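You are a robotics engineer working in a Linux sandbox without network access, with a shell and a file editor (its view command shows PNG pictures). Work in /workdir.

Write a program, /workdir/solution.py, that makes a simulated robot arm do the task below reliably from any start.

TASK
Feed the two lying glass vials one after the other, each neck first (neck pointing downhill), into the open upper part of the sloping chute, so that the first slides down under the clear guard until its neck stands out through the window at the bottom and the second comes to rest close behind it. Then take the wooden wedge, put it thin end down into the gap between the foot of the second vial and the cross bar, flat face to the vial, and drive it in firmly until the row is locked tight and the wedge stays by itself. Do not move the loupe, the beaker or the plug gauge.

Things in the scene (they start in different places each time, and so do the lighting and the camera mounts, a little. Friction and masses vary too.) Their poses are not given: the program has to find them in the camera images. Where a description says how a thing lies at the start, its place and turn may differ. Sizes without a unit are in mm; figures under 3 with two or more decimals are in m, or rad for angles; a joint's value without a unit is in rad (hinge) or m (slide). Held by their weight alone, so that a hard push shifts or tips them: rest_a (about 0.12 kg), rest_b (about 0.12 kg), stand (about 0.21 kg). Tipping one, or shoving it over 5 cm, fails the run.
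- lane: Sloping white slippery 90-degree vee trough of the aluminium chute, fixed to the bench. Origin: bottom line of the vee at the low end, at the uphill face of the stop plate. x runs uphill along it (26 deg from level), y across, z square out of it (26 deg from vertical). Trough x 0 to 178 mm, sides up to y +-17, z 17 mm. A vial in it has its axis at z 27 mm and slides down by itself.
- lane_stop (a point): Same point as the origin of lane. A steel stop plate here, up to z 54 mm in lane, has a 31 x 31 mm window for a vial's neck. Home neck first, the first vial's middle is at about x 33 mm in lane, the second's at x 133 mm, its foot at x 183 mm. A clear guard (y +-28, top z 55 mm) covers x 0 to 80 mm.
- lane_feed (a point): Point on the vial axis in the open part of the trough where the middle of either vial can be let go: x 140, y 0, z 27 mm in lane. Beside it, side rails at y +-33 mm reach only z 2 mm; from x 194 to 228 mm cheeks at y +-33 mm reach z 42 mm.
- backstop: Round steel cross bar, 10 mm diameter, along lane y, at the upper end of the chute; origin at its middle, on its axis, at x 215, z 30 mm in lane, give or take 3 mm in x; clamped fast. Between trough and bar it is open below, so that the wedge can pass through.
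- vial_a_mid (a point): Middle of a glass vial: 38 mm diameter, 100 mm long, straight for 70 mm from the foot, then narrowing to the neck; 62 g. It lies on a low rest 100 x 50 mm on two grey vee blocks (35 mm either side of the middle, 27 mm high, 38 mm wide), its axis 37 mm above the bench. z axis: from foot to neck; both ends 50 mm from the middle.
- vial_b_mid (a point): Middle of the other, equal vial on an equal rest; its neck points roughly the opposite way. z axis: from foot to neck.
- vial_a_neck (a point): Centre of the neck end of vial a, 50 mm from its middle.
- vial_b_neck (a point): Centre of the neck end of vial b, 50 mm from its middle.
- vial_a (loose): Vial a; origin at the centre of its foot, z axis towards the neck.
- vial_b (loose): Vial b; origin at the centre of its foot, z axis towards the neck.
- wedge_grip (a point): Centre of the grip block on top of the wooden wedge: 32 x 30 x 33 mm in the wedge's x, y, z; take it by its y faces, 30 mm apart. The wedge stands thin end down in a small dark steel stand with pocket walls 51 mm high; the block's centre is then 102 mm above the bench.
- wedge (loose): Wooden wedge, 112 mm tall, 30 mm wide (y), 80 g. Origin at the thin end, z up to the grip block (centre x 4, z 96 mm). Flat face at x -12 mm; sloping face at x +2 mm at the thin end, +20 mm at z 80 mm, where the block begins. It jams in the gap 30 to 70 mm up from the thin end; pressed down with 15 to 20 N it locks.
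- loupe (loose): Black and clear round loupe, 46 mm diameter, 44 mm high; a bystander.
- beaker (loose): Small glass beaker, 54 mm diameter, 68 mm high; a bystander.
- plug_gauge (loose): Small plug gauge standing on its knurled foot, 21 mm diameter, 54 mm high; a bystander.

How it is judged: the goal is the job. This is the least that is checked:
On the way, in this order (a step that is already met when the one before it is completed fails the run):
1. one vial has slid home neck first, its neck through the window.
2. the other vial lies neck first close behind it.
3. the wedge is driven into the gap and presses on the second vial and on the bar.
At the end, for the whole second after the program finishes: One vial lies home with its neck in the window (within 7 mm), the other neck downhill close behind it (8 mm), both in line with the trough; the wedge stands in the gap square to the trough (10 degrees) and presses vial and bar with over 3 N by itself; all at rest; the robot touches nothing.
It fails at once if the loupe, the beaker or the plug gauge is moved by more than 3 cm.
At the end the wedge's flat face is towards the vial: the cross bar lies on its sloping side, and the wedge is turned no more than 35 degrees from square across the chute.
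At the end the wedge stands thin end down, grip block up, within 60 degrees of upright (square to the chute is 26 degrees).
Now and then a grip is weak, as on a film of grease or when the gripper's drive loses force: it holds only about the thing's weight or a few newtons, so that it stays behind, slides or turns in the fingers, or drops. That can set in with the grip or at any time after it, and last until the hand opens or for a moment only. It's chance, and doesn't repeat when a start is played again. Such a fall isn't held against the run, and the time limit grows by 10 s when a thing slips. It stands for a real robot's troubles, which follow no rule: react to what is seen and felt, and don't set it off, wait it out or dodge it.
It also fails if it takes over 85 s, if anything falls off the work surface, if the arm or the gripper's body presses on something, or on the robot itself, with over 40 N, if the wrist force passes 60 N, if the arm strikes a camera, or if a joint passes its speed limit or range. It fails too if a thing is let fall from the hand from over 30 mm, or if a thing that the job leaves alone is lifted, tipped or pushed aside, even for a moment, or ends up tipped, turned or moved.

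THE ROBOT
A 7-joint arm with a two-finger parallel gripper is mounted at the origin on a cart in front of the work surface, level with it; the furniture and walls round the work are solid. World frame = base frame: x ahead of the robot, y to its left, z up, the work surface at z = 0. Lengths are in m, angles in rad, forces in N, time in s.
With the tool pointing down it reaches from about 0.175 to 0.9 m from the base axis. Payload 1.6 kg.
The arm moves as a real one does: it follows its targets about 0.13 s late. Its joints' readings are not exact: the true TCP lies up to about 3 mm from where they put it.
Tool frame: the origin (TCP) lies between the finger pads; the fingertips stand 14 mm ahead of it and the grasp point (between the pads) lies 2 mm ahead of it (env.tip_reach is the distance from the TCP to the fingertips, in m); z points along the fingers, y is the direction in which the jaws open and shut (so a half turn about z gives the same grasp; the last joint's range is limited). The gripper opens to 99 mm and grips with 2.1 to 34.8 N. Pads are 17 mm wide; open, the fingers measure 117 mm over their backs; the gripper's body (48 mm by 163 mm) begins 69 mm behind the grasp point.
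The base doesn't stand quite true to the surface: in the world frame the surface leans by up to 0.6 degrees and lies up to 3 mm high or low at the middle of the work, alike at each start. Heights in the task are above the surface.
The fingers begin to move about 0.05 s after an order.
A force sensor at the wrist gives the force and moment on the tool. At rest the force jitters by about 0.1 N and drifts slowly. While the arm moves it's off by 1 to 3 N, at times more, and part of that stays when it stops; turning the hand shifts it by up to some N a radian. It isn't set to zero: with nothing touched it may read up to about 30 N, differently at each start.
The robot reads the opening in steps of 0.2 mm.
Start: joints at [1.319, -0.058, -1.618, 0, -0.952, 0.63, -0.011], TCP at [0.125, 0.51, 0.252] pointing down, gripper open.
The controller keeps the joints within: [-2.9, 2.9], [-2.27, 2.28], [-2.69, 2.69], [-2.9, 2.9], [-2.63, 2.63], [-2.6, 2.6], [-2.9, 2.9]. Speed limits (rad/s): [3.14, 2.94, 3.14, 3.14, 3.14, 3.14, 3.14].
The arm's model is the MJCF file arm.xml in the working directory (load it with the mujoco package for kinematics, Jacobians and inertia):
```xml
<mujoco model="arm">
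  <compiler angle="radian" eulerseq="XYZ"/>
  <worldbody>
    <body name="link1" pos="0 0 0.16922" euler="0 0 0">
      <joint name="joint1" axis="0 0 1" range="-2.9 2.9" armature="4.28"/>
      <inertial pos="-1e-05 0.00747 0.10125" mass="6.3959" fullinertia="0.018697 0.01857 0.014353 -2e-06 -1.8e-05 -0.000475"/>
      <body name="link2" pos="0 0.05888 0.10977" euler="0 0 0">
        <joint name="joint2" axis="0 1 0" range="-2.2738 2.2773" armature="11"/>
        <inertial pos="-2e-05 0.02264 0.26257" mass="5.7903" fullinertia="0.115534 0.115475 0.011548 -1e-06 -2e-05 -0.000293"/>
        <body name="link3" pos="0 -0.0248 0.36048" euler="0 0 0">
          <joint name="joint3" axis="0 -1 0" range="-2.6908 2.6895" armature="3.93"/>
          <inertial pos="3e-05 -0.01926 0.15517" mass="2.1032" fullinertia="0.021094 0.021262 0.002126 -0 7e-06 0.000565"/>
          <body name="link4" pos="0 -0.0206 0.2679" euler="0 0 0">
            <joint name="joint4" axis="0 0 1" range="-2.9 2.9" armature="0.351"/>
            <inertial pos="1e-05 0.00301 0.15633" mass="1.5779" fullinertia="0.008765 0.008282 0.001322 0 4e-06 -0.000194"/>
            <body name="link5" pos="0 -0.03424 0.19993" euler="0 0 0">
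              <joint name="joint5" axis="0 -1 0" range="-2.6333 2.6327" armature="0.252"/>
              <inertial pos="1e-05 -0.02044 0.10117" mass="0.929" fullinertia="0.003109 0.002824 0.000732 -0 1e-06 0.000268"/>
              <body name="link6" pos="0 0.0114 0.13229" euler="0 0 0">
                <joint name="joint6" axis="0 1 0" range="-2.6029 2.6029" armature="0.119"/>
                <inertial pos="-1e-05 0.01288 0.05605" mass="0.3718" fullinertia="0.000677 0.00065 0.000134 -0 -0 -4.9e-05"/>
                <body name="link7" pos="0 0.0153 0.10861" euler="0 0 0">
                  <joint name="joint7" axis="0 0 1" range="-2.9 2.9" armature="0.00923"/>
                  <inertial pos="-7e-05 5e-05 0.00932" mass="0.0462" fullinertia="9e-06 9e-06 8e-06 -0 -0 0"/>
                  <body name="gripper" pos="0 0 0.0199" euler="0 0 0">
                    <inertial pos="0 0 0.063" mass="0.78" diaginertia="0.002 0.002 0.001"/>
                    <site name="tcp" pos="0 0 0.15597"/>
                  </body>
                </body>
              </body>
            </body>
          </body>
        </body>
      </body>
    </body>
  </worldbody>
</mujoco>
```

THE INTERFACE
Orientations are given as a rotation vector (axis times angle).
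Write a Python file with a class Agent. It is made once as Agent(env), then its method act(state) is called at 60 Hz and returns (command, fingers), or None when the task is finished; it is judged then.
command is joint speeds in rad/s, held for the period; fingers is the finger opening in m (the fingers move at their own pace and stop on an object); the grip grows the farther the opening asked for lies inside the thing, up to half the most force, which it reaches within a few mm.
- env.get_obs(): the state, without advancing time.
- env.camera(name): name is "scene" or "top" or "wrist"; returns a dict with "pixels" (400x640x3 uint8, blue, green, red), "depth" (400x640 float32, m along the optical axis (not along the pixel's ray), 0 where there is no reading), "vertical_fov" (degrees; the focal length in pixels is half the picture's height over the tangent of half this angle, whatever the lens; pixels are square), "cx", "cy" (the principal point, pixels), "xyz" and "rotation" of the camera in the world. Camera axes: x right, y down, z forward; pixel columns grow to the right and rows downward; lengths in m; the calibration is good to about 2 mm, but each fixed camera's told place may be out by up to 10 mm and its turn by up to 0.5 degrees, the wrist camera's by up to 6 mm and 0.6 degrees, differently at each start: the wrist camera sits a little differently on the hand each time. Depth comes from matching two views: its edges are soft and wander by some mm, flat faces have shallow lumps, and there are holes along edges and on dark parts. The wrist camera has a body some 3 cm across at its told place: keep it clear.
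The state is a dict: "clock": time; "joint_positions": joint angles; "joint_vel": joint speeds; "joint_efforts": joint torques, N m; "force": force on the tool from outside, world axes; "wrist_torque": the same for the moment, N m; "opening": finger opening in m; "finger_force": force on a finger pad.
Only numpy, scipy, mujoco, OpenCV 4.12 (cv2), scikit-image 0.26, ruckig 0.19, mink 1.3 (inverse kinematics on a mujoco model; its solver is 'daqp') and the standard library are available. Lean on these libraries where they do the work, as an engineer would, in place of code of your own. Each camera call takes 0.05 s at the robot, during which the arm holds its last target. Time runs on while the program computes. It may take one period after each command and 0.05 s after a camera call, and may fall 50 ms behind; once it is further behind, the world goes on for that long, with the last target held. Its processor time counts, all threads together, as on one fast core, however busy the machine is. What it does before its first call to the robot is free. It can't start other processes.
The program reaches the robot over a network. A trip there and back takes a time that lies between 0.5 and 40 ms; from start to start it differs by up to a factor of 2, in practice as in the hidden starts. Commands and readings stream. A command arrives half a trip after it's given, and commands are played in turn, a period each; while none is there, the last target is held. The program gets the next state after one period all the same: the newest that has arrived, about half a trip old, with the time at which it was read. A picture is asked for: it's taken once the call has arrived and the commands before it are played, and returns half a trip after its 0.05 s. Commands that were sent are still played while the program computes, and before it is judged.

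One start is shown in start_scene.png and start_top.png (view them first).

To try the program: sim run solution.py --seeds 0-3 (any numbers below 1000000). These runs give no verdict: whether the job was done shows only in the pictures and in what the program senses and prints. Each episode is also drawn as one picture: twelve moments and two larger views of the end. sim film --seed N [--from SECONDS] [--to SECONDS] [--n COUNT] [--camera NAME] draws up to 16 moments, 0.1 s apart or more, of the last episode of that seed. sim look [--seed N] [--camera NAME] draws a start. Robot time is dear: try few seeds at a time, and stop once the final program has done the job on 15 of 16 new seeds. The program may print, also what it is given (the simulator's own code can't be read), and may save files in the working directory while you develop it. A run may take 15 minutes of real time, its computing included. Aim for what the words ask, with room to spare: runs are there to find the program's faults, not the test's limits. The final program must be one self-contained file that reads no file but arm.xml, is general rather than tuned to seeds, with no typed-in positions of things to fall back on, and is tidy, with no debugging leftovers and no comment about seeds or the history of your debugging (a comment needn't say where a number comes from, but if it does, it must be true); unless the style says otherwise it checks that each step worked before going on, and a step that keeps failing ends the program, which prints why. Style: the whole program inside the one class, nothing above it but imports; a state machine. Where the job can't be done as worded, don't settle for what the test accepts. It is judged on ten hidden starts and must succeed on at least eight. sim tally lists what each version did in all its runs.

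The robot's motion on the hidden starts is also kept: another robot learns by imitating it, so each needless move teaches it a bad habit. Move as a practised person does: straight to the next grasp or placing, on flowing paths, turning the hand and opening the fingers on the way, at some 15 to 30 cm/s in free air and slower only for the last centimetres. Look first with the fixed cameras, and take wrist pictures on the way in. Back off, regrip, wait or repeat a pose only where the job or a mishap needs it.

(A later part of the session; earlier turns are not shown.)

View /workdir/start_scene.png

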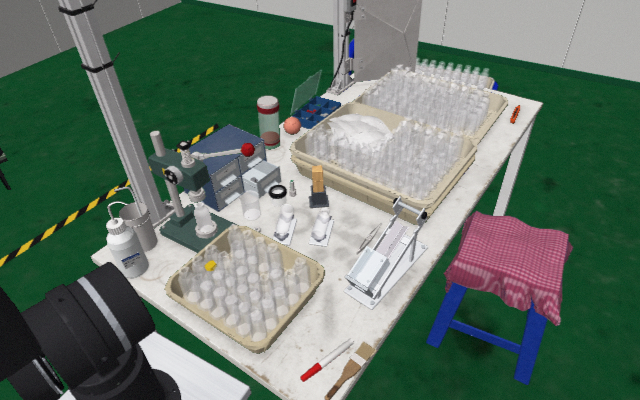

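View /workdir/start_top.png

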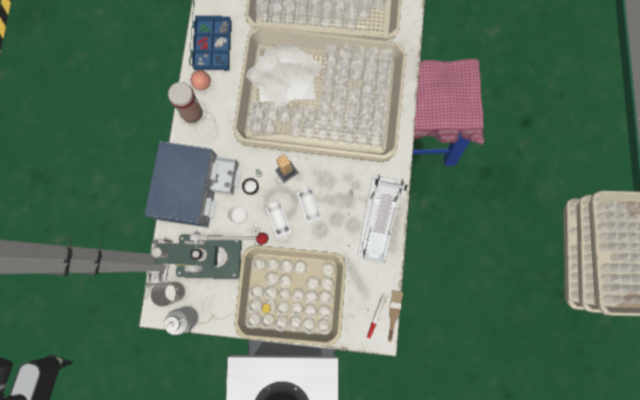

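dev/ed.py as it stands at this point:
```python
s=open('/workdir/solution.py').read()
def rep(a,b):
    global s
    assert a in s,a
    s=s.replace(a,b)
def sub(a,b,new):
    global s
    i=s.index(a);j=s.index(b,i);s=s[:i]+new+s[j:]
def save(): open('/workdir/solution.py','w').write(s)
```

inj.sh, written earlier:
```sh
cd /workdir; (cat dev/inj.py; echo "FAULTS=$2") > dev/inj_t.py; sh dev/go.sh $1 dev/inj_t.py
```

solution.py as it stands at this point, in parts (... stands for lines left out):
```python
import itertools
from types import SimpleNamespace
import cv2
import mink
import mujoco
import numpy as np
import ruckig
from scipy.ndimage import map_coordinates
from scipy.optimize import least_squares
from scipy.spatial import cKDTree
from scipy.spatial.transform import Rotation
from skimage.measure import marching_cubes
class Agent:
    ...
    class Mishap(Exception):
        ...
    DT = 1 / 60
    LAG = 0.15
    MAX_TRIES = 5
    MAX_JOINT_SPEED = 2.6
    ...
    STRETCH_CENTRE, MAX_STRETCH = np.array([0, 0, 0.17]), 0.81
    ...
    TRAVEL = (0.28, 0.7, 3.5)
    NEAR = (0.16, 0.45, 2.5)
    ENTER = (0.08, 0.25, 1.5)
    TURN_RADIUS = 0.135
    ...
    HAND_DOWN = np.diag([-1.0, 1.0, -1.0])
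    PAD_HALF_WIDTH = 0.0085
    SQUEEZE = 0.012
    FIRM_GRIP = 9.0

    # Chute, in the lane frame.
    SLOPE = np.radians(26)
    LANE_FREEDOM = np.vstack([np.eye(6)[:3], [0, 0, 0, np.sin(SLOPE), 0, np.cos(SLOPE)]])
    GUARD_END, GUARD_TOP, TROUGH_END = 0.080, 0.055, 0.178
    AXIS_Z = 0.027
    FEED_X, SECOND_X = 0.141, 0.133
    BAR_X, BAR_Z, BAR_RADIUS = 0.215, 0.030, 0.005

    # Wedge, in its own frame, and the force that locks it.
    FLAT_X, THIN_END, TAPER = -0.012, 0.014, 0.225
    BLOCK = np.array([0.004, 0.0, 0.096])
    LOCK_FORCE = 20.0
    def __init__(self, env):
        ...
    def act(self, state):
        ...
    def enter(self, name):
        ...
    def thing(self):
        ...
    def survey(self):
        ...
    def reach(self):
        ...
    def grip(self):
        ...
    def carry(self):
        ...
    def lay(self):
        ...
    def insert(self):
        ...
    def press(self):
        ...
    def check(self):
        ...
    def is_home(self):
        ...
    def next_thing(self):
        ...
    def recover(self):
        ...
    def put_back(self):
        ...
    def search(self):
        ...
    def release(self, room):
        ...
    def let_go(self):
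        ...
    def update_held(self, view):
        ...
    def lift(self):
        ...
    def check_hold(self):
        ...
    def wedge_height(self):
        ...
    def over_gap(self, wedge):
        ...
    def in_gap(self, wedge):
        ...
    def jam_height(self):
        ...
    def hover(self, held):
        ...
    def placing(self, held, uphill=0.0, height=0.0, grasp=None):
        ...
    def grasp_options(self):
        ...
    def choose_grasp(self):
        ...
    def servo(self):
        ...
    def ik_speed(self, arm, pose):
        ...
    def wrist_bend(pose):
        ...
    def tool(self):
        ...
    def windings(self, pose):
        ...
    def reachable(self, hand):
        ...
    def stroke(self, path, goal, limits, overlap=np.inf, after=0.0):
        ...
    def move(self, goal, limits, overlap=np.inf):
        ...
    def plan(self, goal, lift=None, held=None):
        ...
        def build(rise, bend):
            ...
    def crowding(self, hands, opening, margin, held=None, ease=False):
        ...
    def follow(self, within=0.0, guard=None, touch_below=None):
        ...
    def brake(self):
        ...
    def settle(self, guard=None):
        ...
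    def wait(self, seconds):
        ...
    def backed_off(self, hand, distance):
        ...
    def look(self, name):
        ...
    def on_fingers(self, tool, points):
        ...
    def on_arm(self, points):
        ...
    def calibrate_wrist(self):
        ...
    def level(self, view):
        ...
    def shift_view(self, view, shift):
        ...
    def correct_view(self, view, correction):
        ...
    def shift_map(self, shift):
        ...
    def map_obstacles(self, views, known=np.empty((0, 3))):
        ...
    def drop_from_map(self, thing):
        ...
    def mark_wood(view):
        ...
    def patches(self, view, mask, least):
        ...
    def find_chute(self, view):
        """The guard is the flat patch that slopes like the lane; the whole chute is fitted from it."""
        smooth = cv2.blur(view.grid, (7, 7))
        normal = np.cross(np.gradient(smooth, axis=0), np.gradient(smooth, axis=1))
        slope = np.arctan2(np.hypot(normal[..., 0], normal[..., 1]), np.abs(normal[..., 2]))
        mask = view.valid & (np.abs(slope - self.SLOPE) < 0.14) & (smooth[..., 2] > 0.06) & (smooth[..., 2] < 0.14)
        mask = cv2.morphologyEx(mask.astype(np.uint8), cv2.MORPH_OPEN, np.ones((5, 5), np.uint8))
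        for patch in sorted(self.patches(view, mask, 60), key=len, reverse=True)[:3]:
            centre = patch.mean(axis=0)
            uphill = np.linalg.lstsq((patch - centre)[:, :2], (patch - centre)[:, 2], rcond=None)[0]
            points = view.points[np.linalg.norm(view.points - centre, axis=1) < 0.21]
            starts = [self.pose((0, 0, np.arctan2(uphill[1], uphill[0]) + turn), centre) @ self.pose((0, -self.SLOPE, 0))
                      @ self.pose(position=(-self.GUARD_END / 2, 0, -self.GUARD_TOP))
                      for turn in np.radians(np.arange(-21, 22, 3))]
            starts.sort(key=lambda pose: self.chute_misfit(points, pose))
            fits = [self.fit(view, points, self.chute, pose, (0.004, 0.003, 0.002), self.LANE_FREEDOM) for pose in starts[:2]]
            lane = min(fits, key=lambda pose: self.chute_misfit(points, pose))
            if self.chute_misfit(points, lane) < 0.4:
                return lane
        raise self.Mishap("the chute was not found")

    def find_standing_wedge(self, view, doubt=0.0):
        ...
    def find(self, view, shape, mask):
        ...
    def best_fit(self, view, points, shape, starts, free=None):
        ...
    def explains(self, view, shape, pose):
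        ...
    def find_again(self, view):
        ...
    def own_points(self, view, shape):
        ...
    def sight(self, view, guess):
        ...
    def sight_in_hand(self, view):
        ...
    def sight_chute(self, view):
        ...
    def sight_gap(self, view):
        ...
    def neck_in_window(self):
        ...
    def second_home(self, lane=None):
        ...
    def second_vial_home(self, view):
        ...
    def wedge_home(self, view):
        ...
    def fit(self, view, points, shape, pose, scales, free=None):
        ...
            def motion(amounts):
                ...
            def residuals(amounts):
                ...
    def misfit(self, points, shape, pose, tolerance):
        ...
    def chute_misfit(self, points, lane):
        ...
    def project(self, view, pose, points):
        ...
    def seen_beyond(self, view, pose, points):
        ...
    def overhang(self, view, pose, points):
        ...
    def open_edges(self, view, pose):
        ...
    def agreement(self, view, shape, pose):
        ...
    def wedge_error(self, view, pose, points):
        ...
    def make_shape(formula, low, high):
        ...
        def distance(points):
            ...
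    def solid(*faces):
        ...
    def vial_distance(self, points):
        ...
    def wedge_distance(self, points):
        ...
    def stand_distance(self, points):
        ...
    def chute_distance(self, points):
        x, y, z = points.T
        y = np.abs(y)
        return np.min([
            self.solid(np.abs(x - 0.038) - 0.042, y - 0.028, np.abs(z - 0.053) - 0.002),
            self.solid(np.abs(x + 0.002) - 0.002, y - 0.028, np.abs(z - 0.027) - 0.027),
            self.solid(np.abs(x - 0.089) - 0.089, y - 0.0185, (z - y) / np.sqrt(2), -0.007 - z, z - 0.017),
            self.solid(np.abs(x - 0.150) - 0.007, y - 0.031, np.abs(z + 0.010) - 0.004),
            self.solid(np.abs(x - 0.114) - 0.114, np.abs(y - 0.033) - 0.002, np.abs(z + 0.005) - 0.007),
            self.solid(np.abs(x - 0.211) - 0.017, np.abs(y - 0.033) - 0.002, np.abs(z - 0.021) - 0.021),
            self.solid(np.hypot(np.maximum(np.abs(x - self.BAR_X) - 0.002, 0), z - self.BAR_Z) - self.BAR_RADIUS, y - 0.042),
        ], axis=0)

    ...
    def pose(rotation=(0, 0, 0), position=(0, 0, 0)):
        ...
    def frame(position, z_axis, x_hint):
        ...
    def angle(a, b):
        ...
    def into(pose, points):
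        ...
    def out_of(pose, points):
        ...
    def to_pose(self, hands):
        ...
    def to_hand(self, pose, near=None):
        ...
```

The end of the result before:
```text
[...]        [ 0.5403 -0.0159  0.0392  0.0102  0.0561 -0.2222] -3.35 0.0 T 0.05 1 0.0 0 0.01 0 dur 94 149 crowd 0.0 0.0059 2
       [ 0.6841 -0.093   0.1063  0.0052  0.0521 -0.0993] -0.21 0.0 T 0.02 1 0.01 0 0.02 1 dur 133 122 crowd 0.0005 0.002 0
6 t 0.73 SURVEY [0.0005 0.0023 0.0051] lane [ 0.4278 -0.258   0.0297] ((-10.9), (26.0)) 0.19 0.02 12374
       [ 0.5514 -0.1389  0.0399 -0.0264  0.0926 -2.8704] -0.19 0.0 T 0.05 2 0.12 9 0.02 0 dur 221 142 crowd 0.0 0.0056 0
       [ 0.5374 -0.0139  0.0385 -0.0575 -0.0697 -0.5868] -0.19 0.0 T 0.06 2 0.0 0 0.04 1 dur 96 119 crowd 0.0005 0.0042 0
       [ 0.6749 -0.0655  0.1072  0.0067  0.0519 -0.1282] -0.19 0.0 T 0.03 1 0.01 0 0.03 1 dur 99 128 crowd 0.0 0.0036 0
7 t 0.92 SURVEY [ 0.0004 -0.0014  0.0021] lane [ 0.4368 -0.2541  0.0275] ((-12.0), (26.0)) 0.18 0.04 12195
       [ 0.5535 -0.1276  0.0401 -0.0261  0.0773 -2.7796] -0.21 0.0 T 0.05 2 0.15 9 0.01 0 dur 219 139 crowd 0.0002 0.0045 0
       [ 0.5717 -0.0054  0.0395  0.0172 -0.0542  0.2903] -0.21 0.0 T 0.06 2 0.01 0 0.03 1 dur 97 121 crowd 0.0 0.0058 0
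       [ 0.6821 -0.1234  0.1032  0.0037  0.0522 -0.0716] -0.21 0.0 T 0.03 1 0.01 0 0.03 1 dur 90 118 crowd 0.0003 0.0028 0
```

```bash
cd /workdir/dev; cat > e6.py <<'E'
from ed import *
rep('''            if self.chute_misfit(points, lane) < 0.4:
                return lane
''','''            if self.chute_misfit(points, lane) < 0.4:
                x, y, z = self.into(lane, points).T
                guard = x[(np.abs(z - self.GUARD_TOP) < 0.005) & (np.abs(y) < 0.025) & (np.abs(x - 0.04) < 0.06)]
                return lane @ self.pose(position=(np.mean(np.percentile(guard, (3, 97))) - self.GUARD_MIDDLE, 0, 0))
''')
rep("GUARD_END, GUARD_TOP, TROUGH_END = 0.080, 0.055, 0.178","GUARD_MIDDLE, GUARD_END, GUARD_TOP, TROUGH_END = 0.038, 0.080, 0.055, 0.178")
rep("-self.GUARD_END / 2","-self.GUARD_MIDDLE");rep("np.abs(x - 0.038)","np.abs(x - self.GUARD_MIDDLE)")
save()
E
python e6.py;  sh inj.sh 6 "[(2,'CARRY',0.9,20,0.0002)]"; sh inj.sh 7 "[(2,'CARRY',1.0,0.15,0.005)]"; sh inj.sh 8 "[(2,'CARRY',1.4,0.15,0.005)]"
```

```text
seed 6: ran (31.66 s, 0.17 s of it while the program computed)
  peaks (forces smoothed over 0.04 s; joint_speed as a share of its limit): {'wrist_N': 1.34, 'joint_speed': 0.74}
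  printed:
    logs/010
    4.02 sight d [3.4 3.  0.8] ag 0.84 turn -2.87 -0.20 0
    7.23 inhand [-1.5 -0.   1.2] [-0.  -0.1 -0. ] ag 0.92 ff 17.4
    7.32 chute d [-0.7 -0.5 -1.6] [0.1 0.  0.1]
    10.30 sight d [ 1.1 -2.4  1.3] ag 0.82 turn -0.59 -0.19 0
    13.07 inhand [0.  0.  1.2] [-0.   0.3  0. ] ag 0.91 ff 17.4
    13.15 chute d [ 0.7  0.6 -0.2] [0.1 0.  0.2]
    16.23 sight d [-5.5  0.7 -4.4] ag 0.70 turn -0.16 -0.19 0
    19.26 inhand none
    19.3 s, CARRY: the wedge has turned in the fingers
    19.61 PUT_BACK
    21.73 inhand none
    22.10 inhand none
    23.85 SEARCH
    24.93 sight none
    24.93 sight none
    24.93 sight none
    25.12 find wrist (array([ 0.629 , -0.1231,  0.0005]), array([ 0.9702, -0.1137,  0.214 ]), array([ 0.2138, -0.0143, -0.9768]))
    25.1 s, REACH: there is no free grasp on the wedge
    25.73 SEARCH
    26.64 sight none
    26.64 sight none
    26.87 sight d [-0.3  0.1  0. ] ag 0.79 turn -0.16 -0.19 0
    26.87 find wrist (array([ 0.6286, -0.123 ,  0.0005]), array([ 0.9704, -0.1146,  0.2126]), array([ 0.2121, -0.017 , -0.9771]))
    26.9 s, REACH: there is no free grasp on the wedge
    27.47 SEARCH
    28.35 sight none
    28.35 sight none
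    28.58 sight d [ 0.9 -0.2  0.4] ag 0.78 turn -0.16 -0.19 0
    28.58 find wrist (array([ 0.6295, -0.1232,  0.0009]), array([ 0.9711, -0.1112,  0.211 ]), array([ 0.2105, -0.0163, -0.9775]))
    28.6 s, REACH: there is no free grasp on the wedge
    29.18 SEARCH
    30.07 sight none
    30.07 sight none
    30.35 sight d [0.9 0.1 0.2] ag 0.75 turn -0.16 -0.19 0
    30.35 find wrist (array([ 0.6304, -0.1231,  0.001 ]), array([ 0.9711, -0.1128,  0.2101]), array([ 0.2079, -0.0317, -0.9776]))
    30.4 s, REACH: there is no free grasp on the wedge
    Giving up: 5 tries at this step failed, the last because there is no free grasp on the wedge.
    30.35 FAILED
seed 6 drawn, picture: /workdir/pics/film_20_6.png
1 run
seed 7: stopped at 22.88 s: the arm or the gripper's body pressed on something with over 40 N (arm wrist2 on capping_press_c8) (22.88 s, 0.08 s of it while the program computed)
  peaks (forces smoothed over 0.04 s; joint_speed as a share of its limit): {'wrist_N': 1.53, 'joint_speed': 0.74}
  printed:
    logs/011
    3.99 sight d [-1.3 -0.2  0.1] ag 0.89 turn -2.78 -0.21 0
    7.14 inhand [-2.2  0.   0.9] [ 0.  -0.2 -0. ] ag 0.89 ff 17.4
    7.22 chute d [ 3.8 -1.  -1.4] [-0.6 -0.  -1.2]
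    10.21 sight d [2.1 0.2 0.5] ag 0.90 turn 0.29 -0.23 0
    13.05 inhand [-0.5 -0.   3.2] [0.  0.5 0. ] ag 0.90 ff 17.4
    13.12 chute d [-0.9  0.1 -0.3] [0.2 0.  0.3]
    16.14 sight d [-5.4 -0.6 -0.2] ag 0.79 turn -0.07 -0.23 0
    18.6 s, CARRY: the wedge slipped out of the fingers
    19.16 SEARCH
    20.04 sight none
    20.04 sight none
    20.04 sight none
    20.24 find wrist (array([ 0.636 , -0.1517,  0.0128]), array([-0.4758,  0.8796,  0.0007]), array([ 0.8794,  0.4757, -0.0204]))
    22.79 sight d [ 2.3  0.2 -0.4] ag 0.76 turn -1.07 -1.58 54
seed 7 drawn, picture: /workdir/pics/film_21_7.png
1 run
seed 8: ran (29.84 s, 0.05 s of it while the program computed)
  peaks (forces smoothed over 0.04 s; joint_speed as a share of its limit): {'wrist_N': 20.41, 'joint_speed': 0.55}
  printed:
    logs/012
    3.93 sight d [-2.2  4.7  0.2] ag 0.95 turn 0.05 -0.07 0
    6.42 inhand [ 0.4 -0.   1. ] [-0.   0.4  0. ] ag 0.88 ff 17.4
    6.50 chute d [ 6.3 -2.4 -2.2] [-0.1 -0.  -0.3]
    10.18 sight d [ 4.1  2.  -0.4] ag 0.84 turn -0.17 -3.22 2
    13.48 inhand [ 0.9 -0.   0.9] [ 0.   0.3 -0. ] ag 0.86 ff 17.4
    13.57 chute d [-0.2  1.  -0.1] [-0.2  0.  -0.4]
    17.15 sight d [ 1.3 -1.8 -1.3] ag 0.79 turn -0.28 -0.09 0
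    18.8 s, CARRY: the wedge slipped out of the fingers
    19.42 SEARCH
    20.30 sight none
    20.43 sight d [ 0.7 -3.2 -0. ] ag 0.56 turn -0.28 -0.09 0
    20.43 find wrist (array([ 0.677 , -0.0442,  0.0038]), array([0.0553, 0.0007, 0.9985]), array([ 0.9507, -0.3058, -0.0524]))
    21.13 sight d [ 0.9  1.  -0. ] ag 0.57 turn -0.31 -0.09 0
    24.13 inhand [ 1.  -0.   0.8] [-0.   0.8 -0. ] ag 0.91 ff 17.3
    24.22 chute d [ 1.6 -1.4  0.4] [0.2 0.  0.5]
    24.23 gap 181.4->182.0 217.5 jam -43.0
    27.45 pressed h -48.0 [-3.6  0.1 21.3]
    28.47 wedge True [193.3  -2.9 -47.5] [ 0.2 -1.3 -0.4] ag 0.68
    28.47 DONE
seed 8 drawn, picture: /workdir/pics/film_22_8.png
1 run
```

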